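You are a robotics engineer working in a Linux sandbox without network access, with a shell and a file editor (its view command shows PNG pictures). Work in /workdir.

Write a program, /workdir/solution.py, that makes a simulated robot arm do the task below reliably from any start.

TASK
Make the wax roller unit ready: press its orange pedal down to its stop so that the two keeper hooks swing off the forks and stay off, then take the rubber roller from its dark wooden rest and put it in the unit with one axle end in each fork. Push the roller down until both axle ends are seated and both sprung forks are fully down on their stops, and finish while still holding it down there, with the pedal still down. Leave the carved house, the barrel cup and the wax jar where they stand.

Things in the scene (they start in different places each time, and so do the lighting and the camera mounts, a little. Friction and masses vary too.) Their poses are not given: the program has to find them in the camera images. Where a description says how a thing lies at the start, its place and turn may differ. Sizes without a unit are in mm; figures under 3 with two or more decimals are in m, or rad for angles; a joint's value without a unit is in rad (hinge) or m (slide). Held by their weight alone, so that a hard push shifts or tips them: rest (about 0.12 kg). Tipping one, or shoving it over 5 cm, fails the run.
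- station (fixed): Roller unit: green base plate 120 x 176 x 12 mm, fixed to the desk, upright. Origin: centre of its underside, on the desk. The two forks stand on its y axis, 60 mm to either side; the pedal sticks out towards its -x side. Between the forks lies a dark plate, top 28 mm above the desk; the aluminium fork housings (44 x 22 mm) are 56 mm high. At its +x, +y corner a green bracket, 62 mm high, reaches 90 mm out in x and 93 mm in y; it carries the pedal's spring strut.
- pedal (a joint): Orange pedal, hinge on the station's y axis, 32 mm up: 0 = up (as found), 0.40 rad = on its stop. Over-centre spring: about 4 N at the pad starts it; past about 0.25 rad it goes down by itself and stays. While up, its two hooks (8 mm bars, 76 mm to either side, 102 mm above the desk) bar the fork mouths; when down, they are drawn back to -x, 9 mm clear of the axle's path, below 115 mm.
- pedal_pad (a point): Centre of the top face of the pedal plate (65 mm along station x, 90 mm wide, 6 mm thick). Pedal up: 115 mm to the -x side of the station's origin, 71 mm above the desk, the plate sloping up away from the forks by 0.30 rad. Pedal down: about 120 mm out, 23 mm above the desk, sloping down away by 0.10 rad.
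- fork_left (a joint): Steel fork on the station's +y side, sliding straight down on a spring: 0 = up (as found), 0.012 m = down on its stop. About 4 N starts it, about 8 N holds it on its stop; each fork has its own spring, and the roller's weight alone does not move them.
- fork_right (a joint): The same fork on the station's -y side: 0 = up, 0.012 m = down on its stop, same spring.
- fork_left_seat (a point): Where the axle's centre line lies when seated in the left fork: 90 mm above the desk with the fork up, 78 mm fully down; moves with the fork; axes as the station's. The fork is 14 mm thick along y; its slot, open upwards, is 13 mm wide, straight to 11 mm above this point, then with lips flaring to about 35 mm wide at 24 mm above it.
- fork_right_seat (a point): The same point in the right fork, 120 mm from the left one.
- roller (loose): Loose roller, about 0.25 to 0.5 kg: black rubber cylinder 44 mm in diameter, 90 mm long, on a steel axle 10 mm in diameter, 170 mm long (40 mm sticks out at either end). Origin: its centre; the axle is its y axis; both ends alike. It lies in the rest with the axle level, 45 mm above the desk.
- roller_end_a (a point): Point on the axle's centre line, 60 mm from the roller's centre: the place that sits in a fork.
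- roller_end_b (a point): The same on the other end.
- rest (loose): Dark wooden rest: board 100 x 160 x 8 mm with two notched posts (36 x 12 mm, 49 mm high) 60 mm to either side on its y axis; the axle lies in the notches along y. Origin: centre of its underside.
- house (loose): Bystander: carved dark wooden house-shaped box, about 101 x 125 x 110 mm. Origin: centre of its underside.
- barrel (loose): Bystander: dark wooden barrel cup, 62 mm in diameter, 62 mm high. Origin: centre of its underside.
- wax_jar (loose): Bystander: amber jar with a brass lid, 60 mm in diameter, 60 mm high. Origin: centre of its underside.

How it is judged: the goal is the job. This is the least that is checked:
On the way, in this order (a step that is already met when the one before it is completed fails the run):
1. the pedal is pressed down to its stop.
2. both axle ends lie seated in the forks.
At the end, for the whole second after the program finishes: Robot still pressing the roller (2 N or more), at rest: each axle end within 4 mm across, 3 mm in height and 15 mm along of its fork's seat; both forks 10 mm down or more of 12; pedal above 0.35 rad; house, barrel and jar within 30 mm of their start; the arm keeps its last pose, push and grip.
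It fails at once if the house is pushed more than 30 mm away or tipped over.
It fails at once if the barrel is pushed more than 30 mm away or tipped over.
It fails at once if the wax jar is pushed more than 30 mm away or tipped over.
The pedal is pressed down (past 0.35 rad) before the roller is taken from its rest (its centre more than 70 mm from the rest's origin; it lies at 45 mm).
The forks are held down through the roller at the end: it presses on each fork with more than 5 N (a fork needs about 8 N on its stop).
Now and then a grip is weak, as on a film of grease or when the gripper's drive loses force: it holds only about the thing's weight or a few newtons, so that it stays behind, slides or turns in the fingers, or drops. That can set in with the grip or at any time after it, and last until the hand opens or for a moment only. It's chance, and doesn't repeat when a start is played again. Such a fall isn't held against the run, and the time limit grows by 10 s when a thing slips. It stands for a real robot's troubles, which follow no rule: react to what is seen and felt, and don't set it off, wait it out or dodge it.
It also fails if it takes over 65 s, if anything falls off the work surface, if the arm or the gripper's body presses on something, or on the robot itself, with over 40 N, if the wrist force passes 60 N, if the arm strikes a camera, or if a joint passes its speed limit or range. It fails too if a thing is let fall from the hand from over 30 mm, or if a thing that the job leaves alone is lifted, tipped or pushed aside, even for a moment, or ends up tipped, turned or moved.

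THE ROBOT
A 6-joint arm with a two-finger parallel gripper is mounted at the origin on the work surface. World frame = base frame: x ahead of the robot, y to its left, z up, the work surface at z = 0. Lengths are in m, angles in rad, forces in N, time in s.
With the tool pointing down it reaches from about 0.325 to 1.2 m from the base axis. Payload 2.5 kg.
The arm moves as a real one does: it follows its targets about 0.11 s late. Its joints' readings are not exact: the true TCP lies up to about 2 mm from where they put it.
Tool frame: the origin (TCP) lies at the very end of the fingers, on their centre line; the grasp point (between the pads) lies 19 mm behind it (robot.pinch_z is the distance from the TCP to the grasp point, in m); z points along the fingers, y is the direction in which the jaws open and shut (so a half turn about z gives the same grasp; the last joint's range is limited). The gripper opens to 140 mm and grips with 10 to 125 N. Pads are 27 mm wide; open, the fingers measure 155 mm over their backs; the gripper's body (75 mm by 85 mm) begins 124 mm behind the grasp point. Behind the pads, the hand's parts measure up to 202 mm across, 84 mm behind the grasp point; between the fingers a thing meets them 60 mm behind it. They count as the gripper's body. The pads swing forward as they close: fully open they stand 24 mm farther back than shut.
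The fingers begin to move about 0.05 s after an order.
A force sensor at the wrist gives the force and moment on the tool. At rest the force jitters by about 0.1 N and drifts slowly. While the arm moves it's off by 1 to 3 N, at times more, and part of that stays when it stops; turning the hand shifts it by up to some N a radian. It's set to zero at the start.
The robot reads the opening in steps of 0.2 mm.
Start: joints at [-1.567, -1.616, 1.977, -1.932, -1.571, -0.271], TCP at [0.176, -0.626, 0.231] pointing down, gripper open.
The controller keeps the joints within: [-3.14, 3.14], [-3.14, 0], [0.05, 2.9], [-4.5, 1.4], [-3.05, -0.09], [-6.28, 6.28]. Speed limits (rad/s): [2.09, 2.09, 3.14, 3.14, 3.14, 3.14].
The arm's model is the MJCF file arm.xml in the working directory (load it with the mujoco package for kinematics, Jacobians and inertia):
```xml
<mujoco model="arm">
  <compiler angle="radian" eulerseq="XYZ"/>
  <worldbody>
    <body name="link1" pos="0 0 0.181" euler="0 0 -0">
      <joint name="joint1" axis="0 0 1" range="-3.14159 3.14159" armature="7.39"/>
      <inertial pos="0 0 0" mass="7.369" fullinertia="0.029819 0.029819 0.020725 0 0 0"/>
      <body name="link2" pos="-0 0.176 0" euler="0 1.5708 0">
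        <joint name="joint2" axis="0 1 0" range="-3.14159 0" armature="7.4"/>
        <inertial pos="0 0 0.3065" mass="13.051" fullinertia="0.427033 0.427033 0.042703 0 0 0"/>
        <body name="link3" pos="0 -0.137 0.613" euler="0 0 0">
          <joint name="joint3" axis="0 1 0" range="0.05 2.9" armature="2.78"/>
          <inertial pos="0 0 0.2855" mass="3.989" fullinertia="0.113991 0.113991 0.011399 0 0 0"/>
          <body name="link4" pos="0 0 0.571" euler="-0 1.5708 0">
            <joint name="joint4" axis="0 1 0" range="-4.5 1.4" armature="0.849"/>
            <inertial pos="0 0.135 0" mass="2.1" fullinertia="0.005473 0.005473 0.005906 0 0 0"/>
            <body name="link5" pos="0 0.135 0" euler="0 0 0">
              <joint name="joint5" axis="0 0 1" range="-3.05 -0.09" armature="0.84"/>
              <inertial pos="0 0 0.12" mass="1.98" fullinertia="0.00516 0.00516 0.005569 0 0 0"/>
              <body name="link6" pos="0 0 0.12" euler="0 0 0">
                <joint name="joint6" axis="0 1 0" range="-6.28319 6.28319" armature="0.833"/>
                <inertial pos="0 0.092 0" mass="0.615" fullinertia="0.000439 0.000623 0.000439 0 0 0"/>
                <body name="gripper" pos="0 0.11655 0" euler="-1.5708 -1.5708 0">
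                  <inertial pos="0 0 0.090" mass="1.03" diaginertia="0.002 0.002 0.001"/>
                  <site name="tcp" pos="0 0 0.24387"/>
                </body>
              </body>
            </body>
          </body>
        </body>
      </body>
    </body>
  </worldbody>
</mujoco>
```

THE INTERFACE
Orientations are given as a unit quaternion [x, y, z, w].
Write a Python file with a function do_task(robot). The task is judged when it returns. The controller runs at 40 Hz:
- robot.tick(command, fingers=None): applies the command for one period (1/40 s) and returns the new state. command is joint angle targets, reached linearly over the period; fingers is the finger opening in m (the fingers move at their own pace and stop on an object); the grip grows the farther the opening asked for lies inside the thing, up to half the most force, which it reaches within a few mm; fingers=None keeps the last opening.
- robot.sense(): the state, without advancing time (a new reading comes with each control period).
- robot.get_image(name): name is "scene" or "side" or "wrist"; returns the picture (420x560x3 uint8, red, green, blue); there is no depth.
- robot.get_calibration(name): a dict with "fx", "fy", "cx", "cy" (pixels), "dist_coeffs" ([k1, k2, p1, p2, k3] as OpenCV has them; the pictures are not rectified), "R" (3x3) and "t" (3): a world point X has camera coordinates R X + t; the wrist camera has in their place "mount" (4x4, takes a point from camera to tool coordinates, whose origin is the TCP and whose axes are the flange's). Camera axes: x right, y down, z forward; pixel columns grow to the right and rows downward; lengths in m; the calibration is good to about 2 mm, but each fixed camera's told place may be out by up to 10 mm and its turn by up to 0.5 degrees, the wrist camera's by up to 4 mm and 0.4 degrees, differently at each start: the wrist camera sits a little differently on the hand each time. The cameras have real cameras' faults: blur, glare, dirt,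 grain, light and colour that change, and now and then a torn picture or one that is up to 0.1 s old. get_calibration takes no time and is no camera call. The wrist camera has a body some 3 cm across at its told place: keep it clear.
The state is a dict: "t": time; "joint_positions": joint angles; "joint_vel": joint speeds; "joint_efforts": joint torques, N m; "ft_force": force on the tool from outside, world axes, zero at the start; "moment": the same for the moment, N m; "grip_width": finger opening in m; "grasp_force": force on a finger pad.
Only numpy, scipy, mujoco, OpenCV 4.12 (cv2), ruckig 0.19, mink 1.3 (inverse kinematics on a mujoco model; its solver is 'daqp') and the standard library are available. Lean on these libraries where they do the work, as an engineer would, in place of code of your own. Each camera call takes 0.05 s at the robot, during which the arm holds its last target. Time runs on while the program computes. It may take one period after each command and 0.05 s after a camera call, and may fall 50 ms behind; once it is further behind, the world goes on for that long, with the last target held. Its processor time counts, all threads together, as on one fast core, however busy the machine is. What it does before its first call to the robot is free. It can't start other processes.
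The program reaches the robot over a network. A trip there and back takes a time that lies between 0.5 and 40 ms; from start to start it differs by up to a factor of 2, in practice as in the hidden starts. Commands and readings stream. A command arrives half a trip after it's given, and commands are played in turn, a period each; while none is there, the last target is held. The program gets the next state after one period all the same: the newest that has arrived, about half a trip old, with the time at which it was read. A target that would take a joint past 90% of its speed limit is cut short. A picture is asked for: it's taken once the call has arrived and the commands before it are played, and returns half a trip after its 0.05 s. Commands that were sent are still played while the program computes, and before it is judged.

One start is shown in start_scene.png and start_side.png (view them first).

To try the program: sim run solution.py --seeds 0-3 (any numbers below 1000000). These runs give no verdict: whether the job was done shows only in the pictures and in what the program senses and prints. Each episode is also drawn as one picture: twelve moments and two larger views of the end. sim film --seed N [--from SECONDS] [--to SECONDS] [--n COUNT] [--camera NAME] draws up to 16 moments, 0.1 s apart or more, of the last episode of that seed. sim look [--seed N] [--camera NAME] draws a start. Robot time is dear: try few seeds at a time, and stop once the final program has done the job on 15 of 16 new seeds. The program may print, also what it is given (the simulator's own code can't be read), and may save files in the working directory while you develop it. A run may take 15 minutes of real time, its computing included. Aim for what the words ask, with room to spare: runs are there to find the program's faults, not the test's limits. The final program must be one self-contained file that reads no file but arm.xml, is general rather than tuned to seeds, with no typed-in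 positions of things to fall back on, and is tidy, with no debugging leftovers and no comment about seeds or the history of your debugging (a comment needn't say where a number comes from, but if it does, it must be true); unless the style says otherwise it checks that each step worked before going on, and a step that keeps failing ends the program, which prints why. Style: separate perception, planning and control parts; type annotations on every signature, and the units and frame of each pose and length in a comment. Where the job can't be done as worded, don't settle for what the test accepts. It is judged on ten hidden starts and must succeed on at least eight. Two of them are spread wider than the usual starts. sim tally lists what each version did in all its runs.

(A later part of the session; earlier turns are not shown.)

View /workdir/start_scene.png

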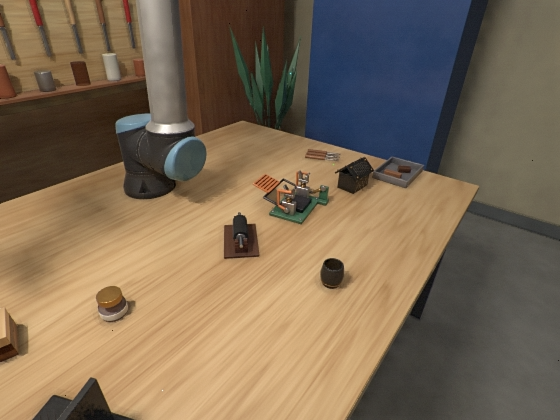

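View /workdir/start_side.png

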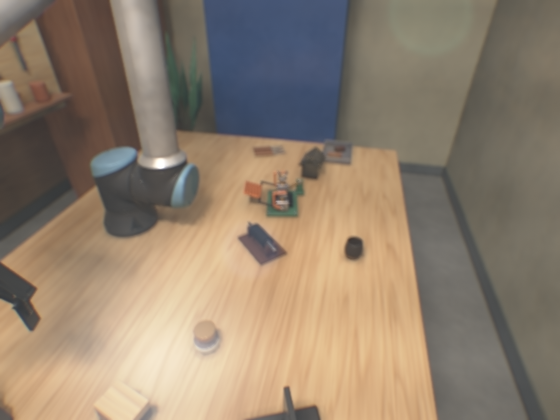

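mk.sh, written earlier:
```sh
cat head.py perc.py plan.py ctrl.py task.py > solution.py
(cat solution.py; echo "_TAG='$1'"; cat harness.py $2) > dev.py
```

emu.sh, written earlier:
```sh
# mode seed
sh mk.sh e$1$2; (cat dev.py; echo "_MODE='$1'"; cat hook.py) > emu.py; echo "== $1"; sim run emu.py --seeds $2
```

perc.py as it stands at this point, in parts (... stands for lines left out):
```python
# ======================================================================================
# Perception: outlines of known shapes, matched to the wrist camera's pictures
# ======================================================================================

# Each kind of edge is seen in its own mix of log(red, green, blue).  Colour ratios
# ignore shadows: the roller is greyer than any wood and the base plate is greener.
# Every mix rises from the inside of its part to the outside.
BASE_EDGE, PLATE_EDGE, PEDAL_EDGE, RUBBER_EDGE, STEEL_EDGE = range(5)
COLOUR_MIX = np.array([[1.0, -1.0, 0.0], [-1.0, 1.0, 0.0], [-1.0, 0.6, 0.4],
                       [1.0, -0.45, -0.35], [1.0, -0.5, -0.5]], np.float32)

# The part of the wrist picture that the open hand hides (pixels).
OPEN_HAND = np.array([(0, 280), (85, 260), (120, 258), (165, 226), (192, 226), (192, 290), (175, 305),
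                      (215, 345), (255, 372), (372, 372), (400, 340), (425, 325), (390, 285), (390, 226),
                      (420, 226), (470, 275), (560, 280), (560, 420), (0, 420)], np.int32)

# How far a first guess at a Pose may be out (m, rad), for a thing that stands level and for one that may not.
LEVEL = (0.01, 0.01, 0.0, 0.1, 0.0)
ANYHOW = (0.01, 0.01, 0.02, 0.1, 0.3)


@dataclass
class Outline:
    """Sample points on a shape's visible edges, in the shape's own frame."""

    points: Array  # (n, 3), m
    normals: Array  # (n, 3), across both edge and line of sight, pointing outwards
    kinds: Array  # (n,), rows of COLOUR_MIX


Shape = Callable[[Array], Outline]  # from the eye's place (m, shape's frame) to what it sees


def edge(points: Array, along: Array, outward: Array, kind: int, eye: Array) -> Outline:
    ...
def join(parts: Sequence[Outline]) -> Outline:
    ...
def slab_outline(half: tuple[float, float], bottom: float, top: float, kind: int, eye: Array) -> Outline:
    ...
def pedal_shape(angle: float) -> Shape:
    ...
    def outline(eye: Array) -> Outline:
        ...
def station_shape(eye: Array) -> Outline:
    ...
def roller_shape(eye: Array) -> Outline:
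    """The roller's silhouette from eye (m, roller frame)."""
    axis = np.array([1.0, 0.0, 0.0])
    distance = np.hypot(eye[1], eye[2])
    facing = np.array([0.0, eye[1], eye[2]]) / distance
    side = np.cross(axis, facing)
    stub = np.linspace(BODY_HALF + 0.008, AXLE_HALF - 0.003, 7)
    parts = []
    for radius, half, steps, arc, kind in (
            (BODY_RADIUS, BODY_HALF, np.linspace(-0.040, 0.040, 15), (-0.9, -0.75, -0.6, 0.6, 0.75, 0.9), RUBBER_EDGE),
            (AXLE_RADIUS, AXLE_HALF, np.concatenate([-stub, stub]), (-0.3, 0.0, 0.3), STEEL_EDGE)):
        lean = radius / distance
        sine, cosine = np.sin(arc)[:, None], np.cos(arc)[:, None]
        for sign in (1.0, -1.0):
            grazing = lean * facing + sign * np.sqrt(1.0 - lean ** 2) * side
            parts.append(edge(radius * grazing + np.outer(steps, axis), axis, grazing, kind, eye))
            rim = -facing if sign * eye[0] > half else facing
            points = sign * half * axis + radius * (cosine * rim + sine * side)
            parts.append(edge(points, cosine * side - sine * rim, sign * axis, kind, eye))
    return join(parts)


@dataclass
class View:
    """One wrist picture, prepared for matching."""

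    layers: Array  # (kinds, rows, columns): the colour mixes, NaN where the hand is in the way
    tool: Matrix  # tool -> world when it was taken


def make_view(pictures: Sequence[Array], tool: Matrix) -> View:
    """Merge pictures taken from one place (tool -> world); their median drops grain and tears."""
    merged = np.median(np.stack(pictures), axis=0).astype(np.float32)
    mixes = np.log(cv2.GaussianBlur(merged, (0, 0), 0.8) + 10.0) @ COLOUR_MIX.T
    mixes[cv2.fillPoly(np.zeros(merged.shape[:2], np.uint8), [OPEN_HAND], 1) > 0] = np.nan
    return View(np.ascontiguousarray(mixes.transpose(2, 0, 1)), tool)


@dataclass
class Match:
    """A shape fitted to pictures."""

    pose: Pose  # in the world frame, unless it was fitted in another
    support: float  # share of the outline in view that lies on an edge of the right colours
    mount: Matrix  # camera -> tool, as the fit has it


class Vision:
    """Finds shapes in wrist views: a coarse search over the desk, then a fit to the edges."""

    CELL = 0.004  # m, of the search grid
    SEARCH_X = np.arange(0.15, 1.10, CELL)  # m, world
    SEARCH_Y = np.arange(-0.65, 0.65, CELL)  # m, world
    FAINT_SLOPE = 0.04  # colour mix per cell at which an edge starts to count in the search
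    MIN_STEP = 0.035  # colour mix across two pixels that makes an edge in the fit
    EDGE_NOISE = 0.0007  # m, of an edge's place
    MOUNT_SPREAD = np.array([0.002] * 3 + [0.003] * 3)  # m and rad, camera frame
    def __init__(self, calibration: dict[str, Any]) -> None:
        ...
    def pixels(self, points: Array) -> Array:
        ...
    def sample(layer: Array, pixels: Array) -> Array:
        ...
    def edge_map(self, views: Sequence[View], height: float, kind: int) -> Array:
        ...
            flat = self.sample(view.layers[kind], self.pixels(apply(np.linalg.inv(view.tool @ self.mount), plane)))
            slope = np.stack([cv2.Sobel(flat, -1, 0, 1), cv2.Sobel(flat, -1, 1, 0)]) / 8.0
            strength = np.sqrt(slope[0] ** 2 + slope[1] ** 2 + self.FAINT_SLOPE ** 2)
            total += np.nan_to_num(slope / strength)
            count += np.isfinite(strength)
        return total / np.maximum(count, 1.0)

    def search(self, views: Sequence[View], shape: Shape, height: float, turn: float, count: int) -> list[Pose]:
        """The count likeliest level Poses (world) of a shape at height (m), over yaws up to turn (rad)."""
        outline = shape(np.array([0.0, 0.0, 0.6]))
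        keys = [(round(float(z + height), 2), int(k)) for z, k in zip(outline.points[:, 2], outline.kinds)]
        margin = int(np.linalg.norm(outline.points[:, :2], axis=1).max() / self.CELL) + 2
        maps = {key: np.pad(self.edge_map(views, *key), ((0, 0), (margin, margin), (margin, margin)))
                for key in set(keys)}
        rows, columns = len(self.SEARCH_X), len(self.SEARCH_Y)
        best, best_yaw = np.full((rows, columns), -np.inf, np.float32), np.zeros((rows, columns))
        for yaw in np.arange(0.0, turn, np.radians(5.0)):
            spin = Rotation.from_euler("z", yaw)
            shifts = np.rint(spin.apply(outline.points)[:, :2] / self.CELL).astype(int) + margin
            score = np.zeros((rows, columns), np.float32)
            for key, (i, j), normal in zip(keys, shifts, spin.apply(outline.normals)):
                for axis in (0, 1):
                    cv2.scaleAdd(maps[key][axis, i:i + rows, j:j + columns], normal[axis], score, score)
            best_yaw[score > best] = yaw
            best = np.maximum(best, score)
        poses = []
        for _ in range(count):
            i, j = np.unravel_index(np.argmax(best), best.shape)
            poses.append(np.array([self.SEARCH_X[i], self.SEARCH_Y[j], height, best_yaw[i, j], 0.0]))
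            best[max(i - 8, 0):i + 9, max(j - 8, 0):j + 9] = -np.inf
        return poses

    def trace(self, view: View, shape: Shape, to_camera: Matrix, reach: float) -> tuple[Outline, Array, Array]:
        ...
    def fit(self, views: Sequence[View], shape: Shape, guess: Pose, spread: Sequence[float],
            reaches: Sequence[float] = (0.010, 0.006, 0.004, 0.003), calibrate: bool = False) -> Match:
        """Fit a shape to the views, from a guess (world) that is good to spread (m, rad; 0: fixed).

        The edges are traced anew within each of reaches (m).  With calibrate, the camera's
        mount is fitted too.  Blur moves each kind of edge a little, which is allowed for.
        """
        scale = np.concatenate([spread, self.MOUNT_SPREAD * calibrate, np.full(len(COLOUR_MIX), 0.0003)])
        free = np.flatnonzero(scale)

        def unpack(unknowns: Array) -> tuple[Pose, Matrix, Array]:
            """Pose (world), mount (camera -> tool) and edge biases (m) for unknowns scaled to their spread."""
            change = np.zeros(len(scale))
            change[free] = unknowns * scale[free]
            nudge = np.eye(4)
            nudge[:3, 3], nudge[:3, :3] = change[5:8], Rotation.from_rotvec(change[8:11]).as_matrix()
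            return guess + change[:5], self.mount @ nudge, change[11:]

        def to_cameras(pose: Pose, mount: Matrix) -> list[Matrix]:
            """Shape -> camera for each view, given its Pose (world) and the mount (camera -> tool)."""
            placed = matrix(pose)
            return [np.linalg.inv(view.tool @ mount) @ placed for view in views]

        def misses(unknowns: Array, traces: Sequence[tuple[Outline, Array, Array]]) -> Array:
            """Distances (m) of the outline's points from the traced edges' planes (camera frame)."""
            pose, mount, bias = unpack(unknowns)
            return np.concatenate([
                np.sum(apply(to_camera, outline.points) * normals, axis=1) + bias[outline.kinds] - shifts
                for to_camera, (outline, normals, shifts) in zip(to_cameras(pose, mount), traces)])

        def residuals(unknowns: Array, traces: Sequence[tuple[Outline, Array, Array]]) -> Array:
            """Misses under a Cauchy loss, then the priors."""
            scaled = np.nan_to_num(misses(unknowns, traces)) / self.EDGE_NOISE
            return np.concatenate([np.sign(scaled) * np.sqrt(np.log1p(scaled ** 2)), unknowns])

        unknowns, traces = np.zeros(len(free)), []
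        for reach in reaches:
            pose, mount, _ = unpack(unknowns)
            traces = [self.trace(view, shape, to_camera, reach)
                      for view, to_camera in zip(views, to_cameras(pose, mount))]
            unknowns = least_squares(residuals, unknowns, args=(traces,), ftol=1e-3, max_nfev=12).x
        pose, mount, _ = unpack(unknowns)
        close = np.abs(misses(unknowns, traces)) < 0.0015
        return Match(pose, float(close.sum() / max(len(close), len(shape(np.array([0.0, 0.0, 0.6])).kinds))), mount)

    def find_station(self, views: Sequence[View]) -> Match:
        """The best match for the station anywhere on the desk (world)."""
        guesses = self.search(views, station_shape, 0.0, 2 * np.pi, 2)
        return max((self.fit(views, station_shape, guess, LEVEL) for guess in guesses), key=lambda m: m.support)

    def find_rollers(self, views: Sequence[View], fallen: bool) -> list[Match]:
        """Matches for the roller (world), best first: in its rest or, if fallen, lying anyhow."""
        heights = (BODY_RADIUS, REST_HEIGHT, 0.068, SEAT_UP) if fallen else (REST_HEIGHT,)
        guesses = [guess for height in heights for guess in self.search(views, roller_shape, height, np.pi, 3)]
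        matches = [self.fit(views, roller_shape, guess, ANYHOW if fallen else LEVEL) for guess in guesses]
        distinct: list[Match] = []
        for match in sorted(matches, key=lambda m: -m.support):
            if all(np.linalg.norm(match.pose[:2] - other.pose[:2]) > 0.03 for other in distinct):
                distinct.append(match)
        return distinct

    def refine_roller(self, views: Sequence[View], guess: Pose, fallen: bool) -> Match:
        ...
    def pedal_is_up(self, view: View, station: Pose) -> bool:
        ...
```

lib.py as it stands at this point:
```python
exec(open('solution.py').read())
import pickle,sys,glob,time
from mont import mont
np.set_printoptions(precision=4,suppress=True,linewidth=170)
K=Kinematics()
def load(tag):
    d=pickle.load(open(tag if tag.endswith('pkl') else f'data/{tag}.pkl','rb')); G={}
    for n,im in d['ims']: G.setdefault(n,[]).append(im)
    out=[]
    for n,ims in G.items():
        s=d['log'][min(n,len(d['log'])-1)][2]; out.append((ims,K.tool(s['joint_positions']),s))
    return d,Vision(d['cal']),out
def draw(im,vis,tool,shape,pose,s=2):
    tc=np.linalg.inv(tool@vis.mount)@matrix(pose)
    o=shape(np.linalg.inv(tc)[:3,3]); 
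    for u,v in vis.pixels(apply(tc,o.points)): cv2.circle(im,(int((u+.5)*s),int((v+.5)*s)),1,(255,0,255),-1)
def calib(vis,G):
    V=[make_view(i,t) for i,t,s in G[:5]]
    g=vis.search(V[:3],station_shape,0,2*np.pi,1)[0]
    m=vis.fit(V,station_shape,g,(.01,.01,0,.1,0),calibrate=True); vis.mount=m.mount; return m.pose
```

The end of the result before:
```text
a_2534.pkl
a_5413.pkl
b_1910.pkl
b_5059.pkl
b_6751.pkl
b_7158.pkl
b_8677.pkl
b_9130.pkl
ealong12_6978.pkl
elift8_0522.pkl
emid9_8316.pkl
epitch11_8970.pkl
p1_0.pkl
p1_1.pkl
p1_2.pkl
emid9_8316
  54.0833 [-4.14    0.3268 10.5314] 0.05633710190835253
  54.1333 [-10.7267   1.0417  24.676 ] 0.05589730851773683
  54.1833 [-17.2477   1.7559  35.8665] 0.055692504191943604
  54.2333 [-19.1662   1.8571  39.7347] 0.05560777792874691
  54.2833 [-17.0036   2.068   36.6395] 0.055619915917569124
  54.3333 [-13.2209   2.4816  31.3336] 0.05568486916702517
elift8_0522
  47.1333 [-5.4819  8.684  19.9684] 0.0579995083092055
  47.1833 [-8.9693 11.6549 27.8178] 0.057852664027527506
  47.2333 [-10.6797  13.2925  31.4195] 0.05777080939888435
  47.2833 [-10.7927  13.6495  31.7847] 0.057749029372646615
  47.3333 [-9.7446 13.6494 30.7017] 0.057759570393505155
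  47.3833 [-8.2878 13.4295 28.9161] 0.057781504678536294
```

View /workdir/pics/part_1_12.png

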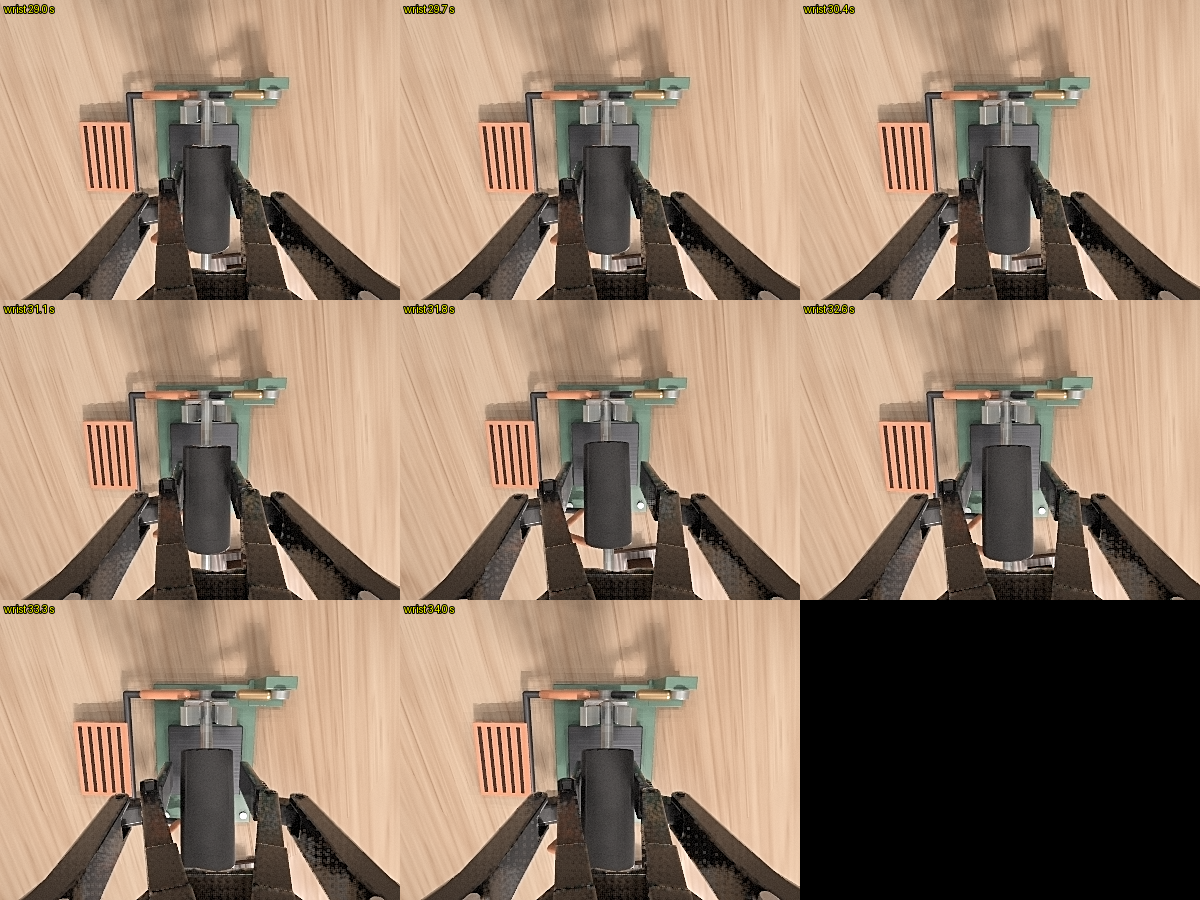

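```bash
cd /workdir; cat >> hook.py <<'E'
if _COLLECT:
    _ls=Job.locate_station
    def _l(s):
        r=_ls(s); s.st=r[0]; return r
    Job.locate_station=_l
    _lr=Job.locate_roller
    def _l2(s,sv,fallen):
        if not fallen: return _lr(s,sv,fallen)
        for w in (-.06,.06): s.look(look_pose(along_forks(s.st,(0,0,0),s.arm.target[3]),w))
        raise StepFailed('collected')
    Job.locate_roller=_l2
E
sed -i "s/echo \"_MODE='\$1'\"/echo \"_MODE='\$1';_COLLECT=\${3:-0}\"/" emu.sh; sh emu.sh over 0-1 1 | grep -E "log|fell|ran"; sh emu.sh late 3-4 1| grep -E "log|fell|ran"
python - <<'E'
exec(open('lib.py').read())
o=[]
for f in sorted(glob.glob('data/eover*')+glob.glob('data/elate*')):
    d,v,G=load(f); print(f); o+=[g[0][0] for g in G[-5:] ][:2]+[g[0][0] for g in G[-2:]]
mont(o,'m.png',4)
E
```

View /workdir/m.png

View /workdir/pics/film_17_12.png

```text
seed 0: ran (35.12 s, 0.72 s of it while the program computed)
    log eover0-1_5413 t 33.7583
seed 1: ran (37.05 s, 0.7 s of it while the program computed)
    the roller fell from the fingers; looking for the roller again
    log eover0-1_2534 t 35.75
seed 3: ran (36.0 s, 0.65 s of it while the program computed)
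    the roller fell from the fingers; looking for the roller again
    log elate3-4_8677 t 34.7
seed 4: ran (36.19 s, 0.72 s of it while the program computed)
    the roller fell from the fingers; looking for the roller again
    log elate3-4_1910 t 34.825
data/elate3-4_1910.pkl
data/elate3-4_8677.pkl
data/eover0-1_2534.pkl
data/eover0-1_5413.pkl
```

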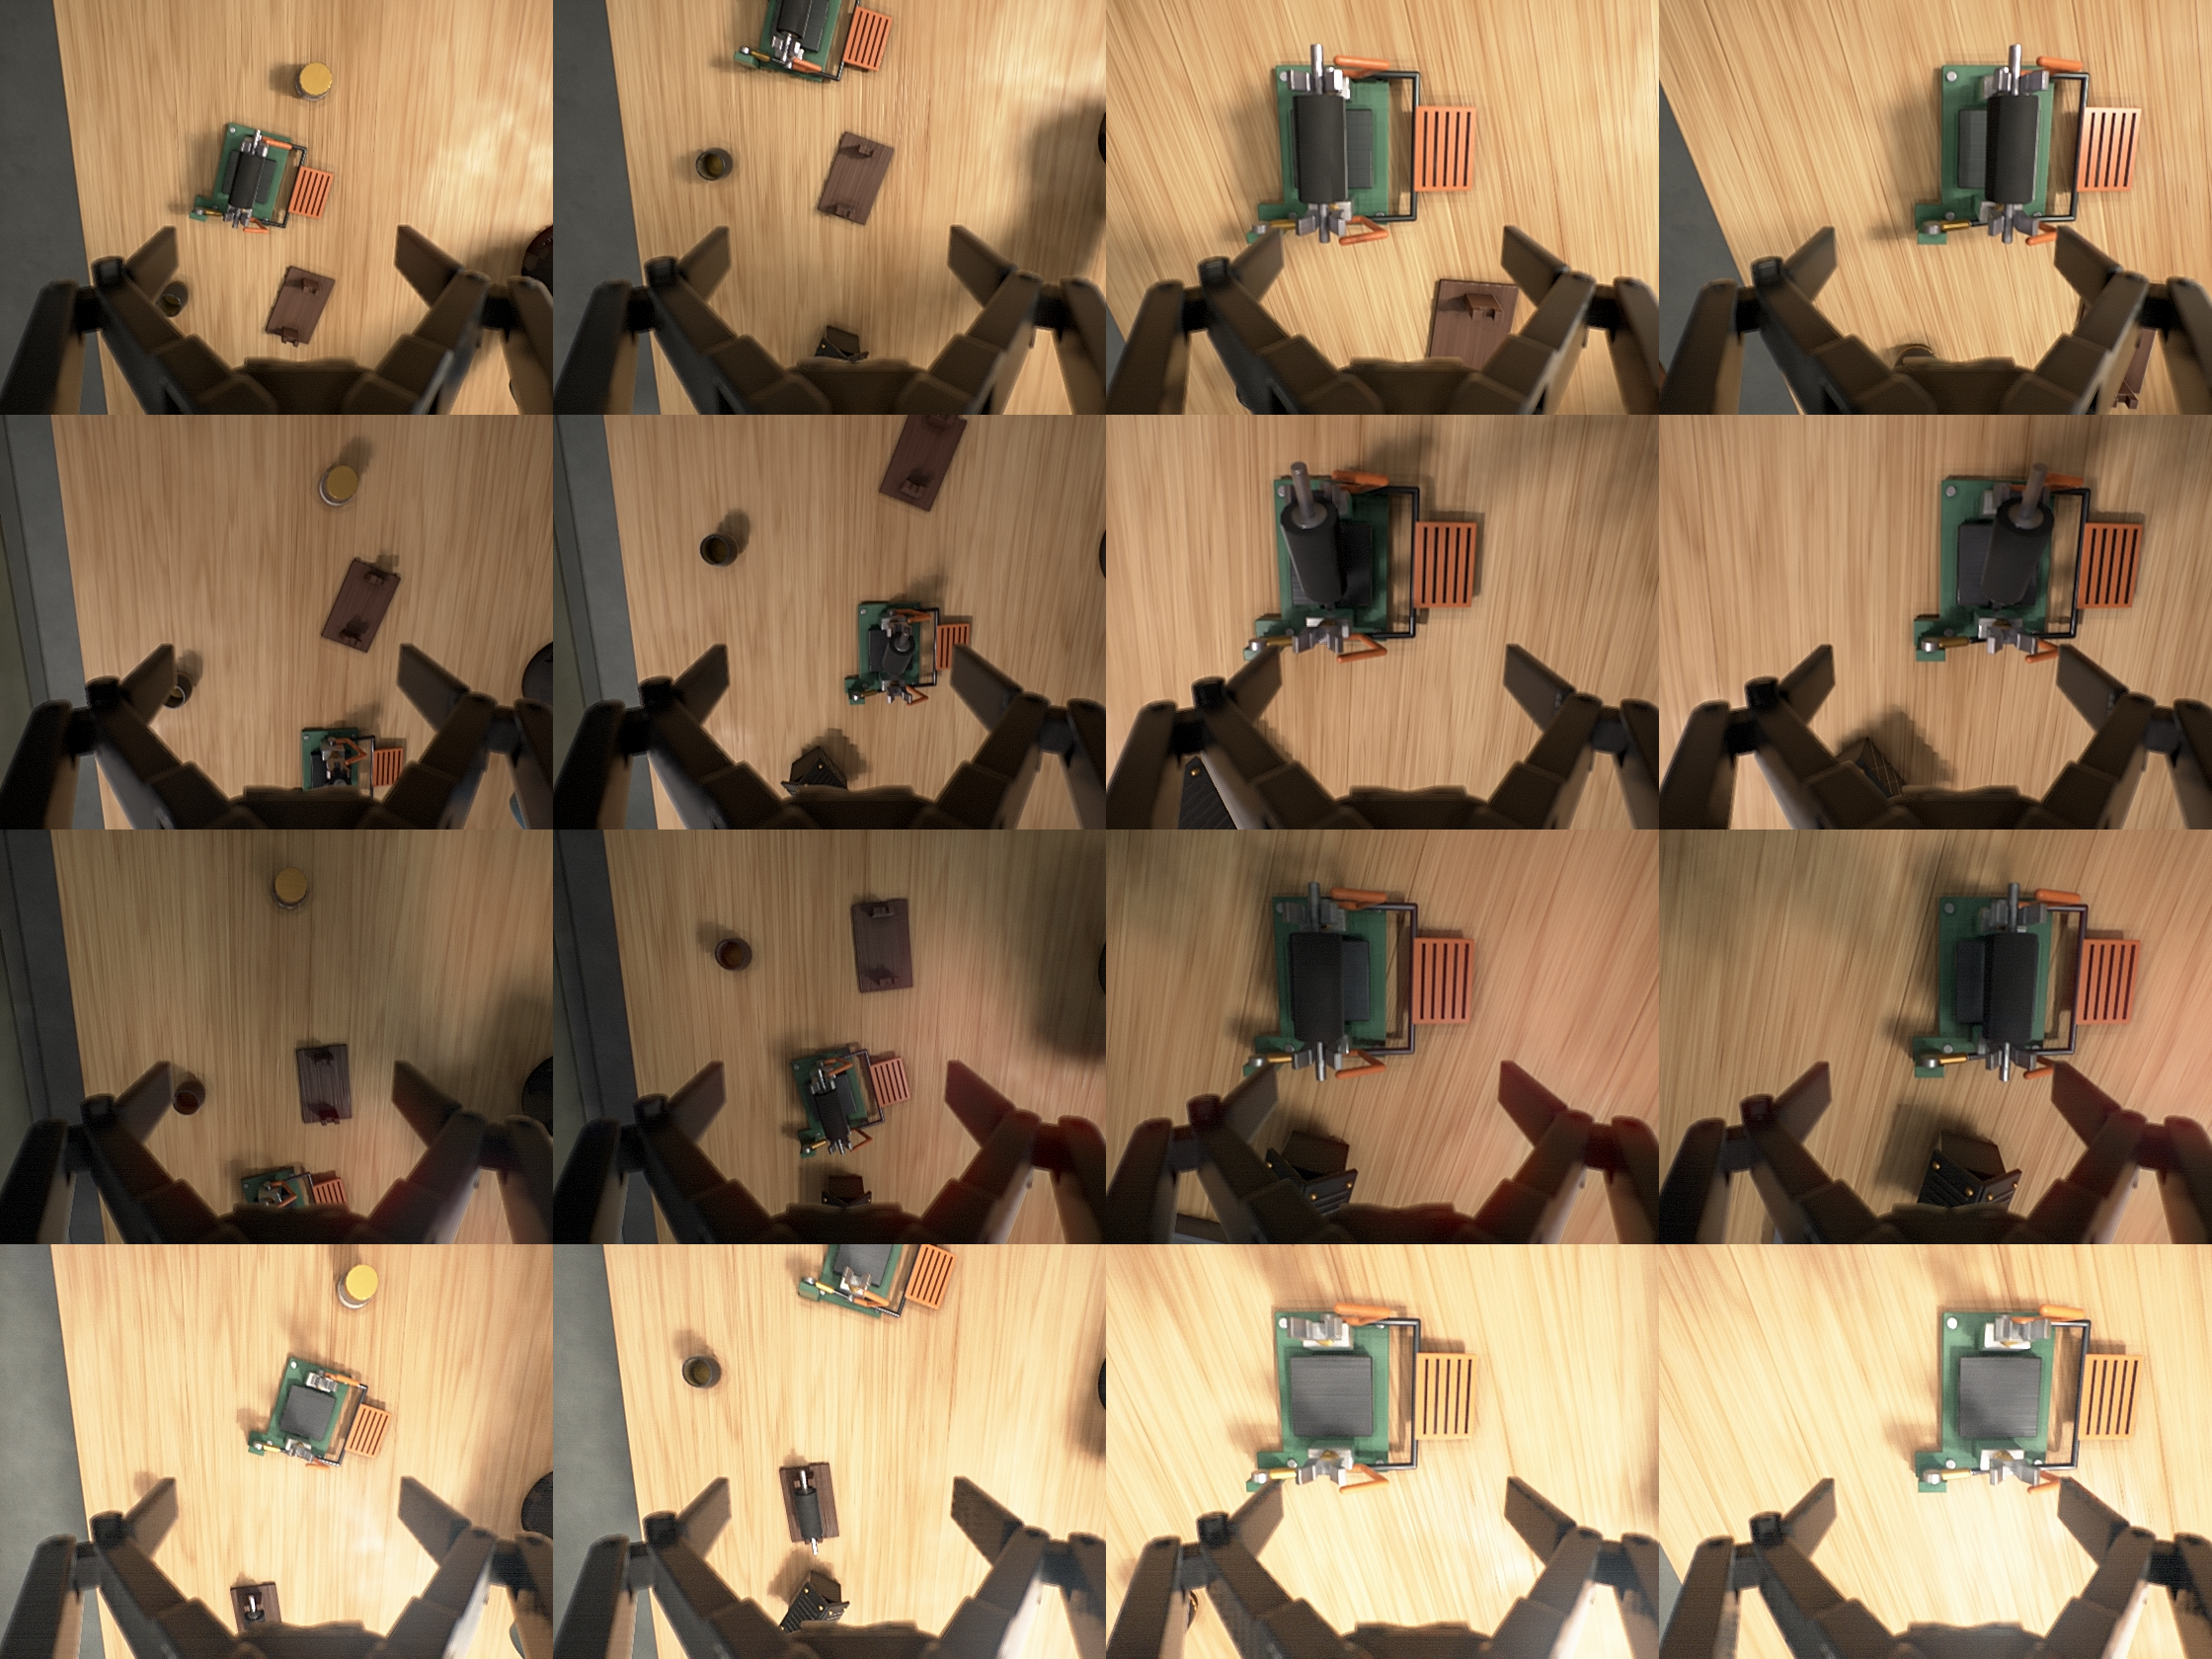

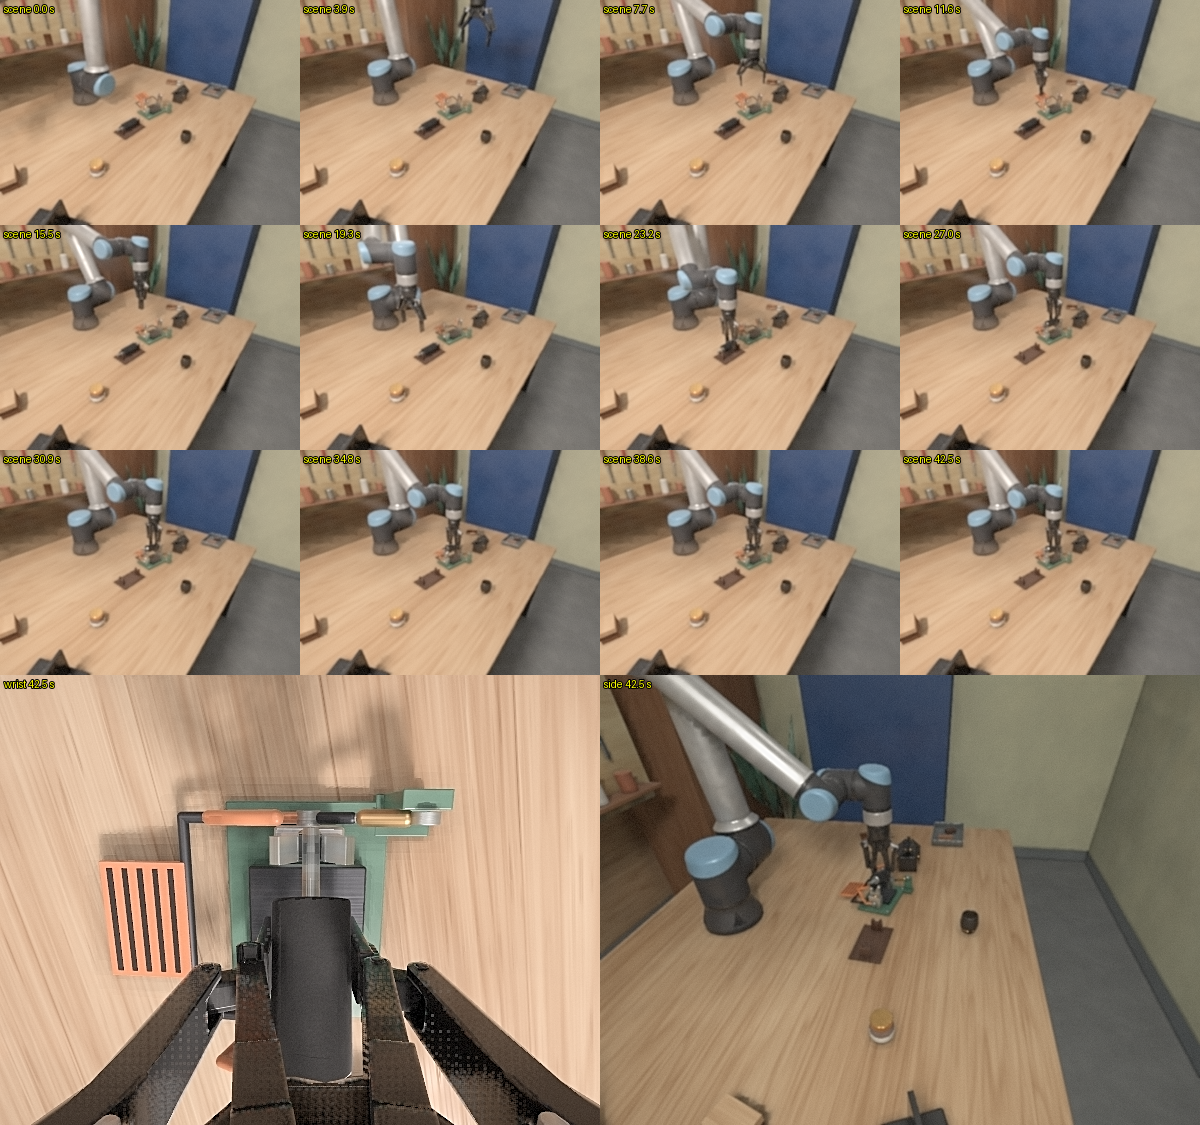

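```bash
cd /workdir; python - <<'E'
s=open('perc.py').read()
a=s.index("# Each kind of edge"); b=s.index("# The part of the wrist")
s=s[:a]+"BASE_EDGE, PLATE_EDGE, PEDAL_EDGE, RUBBER_EDGE, STEEL_EDGE = EDGE_KINDS = range(5)\n\n"+s[b:]
a=s.index("def make_view"); b=s.index("@dataclass\nclass Match")
s=s[:a]+'''def make_view(pictures: Sequence[Array], tool: Matrix) -> View:
    """Merge pictures taken from one place (tool -> world); their median drops grain and tears.

    Each kind of edge gets a layer that rises from the inside of its part to the outside.  The
    layers rest on colour ratios, which ignore shadows: the base plate is greener than anything
    around it, the pedal more orange, and the roller greyer than any wood or paint, and dark.
    """
    merged = np.median(np.stack(pictures), axis=0).astype(np.float32)
    red, green, blue = np.log(cv2.GaussianBlur(merged, (0, 0), 0.8) + 10.0).transpose(2, 0, 1)
    greenness, warmth = green - red, red - (green + blue) / 2.0
    colour = np.maximum(warmth, greenness * GW)
    layers = np.stack([-greenness, greenness, -warmth, colour + BW * (red + green) / 2.0, colour])
    layers[:, cv2.fillPoly(np.zeros(red.shape, np.uint8), [OPEN_HAND], 1) > 0] = np.nan
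    return View(layers, tool)


'''+s[b:]
s=s.replace("len(COLOUR_MIX)","len(EDGE_KINDS)").replace("rows of COLOUR_MIX","of EDGE_KINDS").replace("the colour mixes, NaN","one for each kind of edge, NaN").replace("colour mix per cell","of a layer per cell,").replace("colour mix across two pixels that","of a layer across two pixels, which")
s=s.replace('''shape: Shape, height: float, turn: float, count: int) -> list[Pose]:
        """The count likeliest level Poses (world) of a shape at height (m), over yaws up to turn (rad)."""
        outline = shape(np.array([0.0, 0.0, 0.6]))
''','''shape: Shape, height: float, pitch: float, turn: float,
               count: int) -> list[Pose]:
        """The count likeliest Poses (world) of a shape at height (m) and pitch (rad), at yaws up to turn (rad)."""
        tilt = Rotation.from_euler("y", pitch)
        own = shape(tilt.inv().apply(FROM_ABOVE))
        outline = Outline(tilt.apply(own.points), tilt.apply(own.normals), own.kinds)
''').replace("best_yaw[i, j], 0.0]","best_yaw[i, j], pitch]").replace("shape(np.array([0.0, 0.0, 0.6]))","shape(FROM_ABOVE)")
s=s.replace("\n# How far a first","\nFROM_ABOVE = np.array([0.0, 0.0, 0.6])  # m, a typical place of the eye over a shape\n\n# How far a first")
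s=s.replace("station_shape, 0.0, 2 * np.pi, 2)","station_shape, 0.0, 0.0, 2 * np.pi, 2)")
s=s.replace('''        heights = (BODY_RADIUS, REST_HEIGHT, 0.068, SEAT_UP) if fallen else (REST_HEIGHT,)
        guesses = [guess for height in heights for guess in self.search(views, roller_shape, height, np.pi, 3)]
''','''        guesses = [guess for height, pitch in (FALLEN_LIES if fallen else [(REST_HEIGHT, 0.0)])
                   for guess in self.search(views, roller_shape, height, pitch, 2 * np.pi if pitch else np.pi, 2)]
''')
s=s.replace("\n\n\n@dataclass\nclass Outline","""

# Height (m) and pitch (rad) of the ways a fallen roller comes to lie: level on the desk, on the
# rest or in the forks, or leaning on the rest, on the station or inside it.
FALLEN_LIES = ((0.024, 0.0), (REST_HEIGHT, 0.0), (SEAT_UP, 0.0), (0.048, 0.5), (0.100, 0.3), (0.090, 0.85))


@dataclass
class Outline""",1)
s=s.replace("BASE_EDGE, PLATE_EDGE, PEDAL","GW,BW=1.,.4\nBASE_EDGE, PLATE_EDGE, PEDAL")
open('perc.py','w').write(s)
E
sh mk.sh x; sed -i 's/station_shape,0,2/station_shape,0,0,2/' lib.py
cat > t4.py <<'E'
exec(open('lib.py').read())
D=[]
for f in sorted(glob.glob('data/eover*')+glob.glob('data/elate*')+glob.glob('data/emid*')):
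    d,vis,G=load(f); D.append((f,vis,G,calib(vis,G)))
for GW,BW in [(1,.3),(1,.6),(1,1.)]:
  print('=====',GW,BW); out=[]
  for f,vis,G,st in D:
    V=[make_view(i,t) for i,t,s in G]; rel=lambda m:(pose_of(np.linalg.inv(matrix(st))@matrix(m.pose)).round(3).tolist(),round(m.support,2))
    r=vis.find_rollers(V[:3],False); print(f,[round(m.support,2) for m in r],vis.refine_roller(V[6:8],r[0].pose,False).support)
    t=time.process_time(); r=vis.find_rollers(V[-2:],True); print('   close',[rel(m) for m in r[:2]],round(time.process_time()-t,2))
    m=vis.refine_roller(V[-2:],r[0].pose,True); print('   ref',rel(m))
    im=cv2.resize(G[-1][0][0],None,fx=2,fy=2,interpolation=cv2.INTER_CUBIC); draw(im,vis,G[-1][1],roller_shape,m.pose); out.append(im[50:550,450:950])
    r=vis.find_rollers(V[-5:-2],True); print('   surv',[rel(m) for m in r[:2]])
  if BW==.6: mont(out,'m.png',3)
E
python t4.py
```

View /workdir/m.png

```text
===== 1 0.3
data/elate3-4_1910.pkl [0.77, 0.2] 0.8947368421052632
   close [([0.001, -0.005, 0.093, 1.569, 0.011], 0.69), ([0.038, -0.041, 0.01, 1.584, 0.013], 0.38)] 1.18
   ref ([0.001, -0.005, 0.093, 1.569, -0.0], 0.7)
   surv [([0.002, -0.003, 0.081, 1.56, 0.019], 0.6), ([0.034, -0.047, 0.051, 1.547, 0.164], 0.46)]
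data/elate3-4_8677.pkl [0.84, 0.17] 0.9210526315789473
   close [([-0.119, -0.013, 0.003, 1.469, -0.012], 0.36), ([-0.007, -0.02, 0.097, -1.746, 0.485], 0.32)] 1.16
   ref ([-0.121, -0.015, -0.007, 1.484, 0.09], 0.43)
   surv [([-0.019, -0.016, 0.076, 1.906, 0.815], 0.38), ([0.17, 0.315, 0.035, 1.794, 0.519], 0.37)]
data/emid9_8316.pkl [0.83, 0.21] 0.8355263157894737
   close [([0.016, -0.117, 0.052, 1.839, -0.634], 0.72), ([0.07, 0.062, 0.046, 1.434, 0.605], 0.34)] 1.2
   ref ([0.016, -0.117, 0.052, 1.839, -0.636], 0.72)
   surv [([0.016, -0.117, 0.05, -1.303, 0.644], 0.71), ([0.079, 0.463, 0.005, 1.904, 0.357], 0.38)]
data/eover0-1_2534.pkl [0.78, 0.22] 0.8486842105263158
   close [([0.0, 0.0, 0.094, 1.57, 0.019], 0.73), ([0.056, 0.204, 0.083, 1.533, 0.763], 0.29)] 1.15
   ref ([0.0, 0.0, 0.094, 1.57, -0.0], 0.73)
<string>:177: RuntimeWarning: invalid value encountered in sqrt
Traceback (most recent call last):
  File "/workdir/t4.py", line 13, in <module>
    r=vis.find_rollers(V[-5:-2],True); print('   surv',[rel(m) for m in r[:2]])
  File "<string>", line 369, in find_rollers
  File "<string>", line 353, in fit
  File "<string>", line 300, in trace
ValueError: cannot convert float NaN to integer
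```

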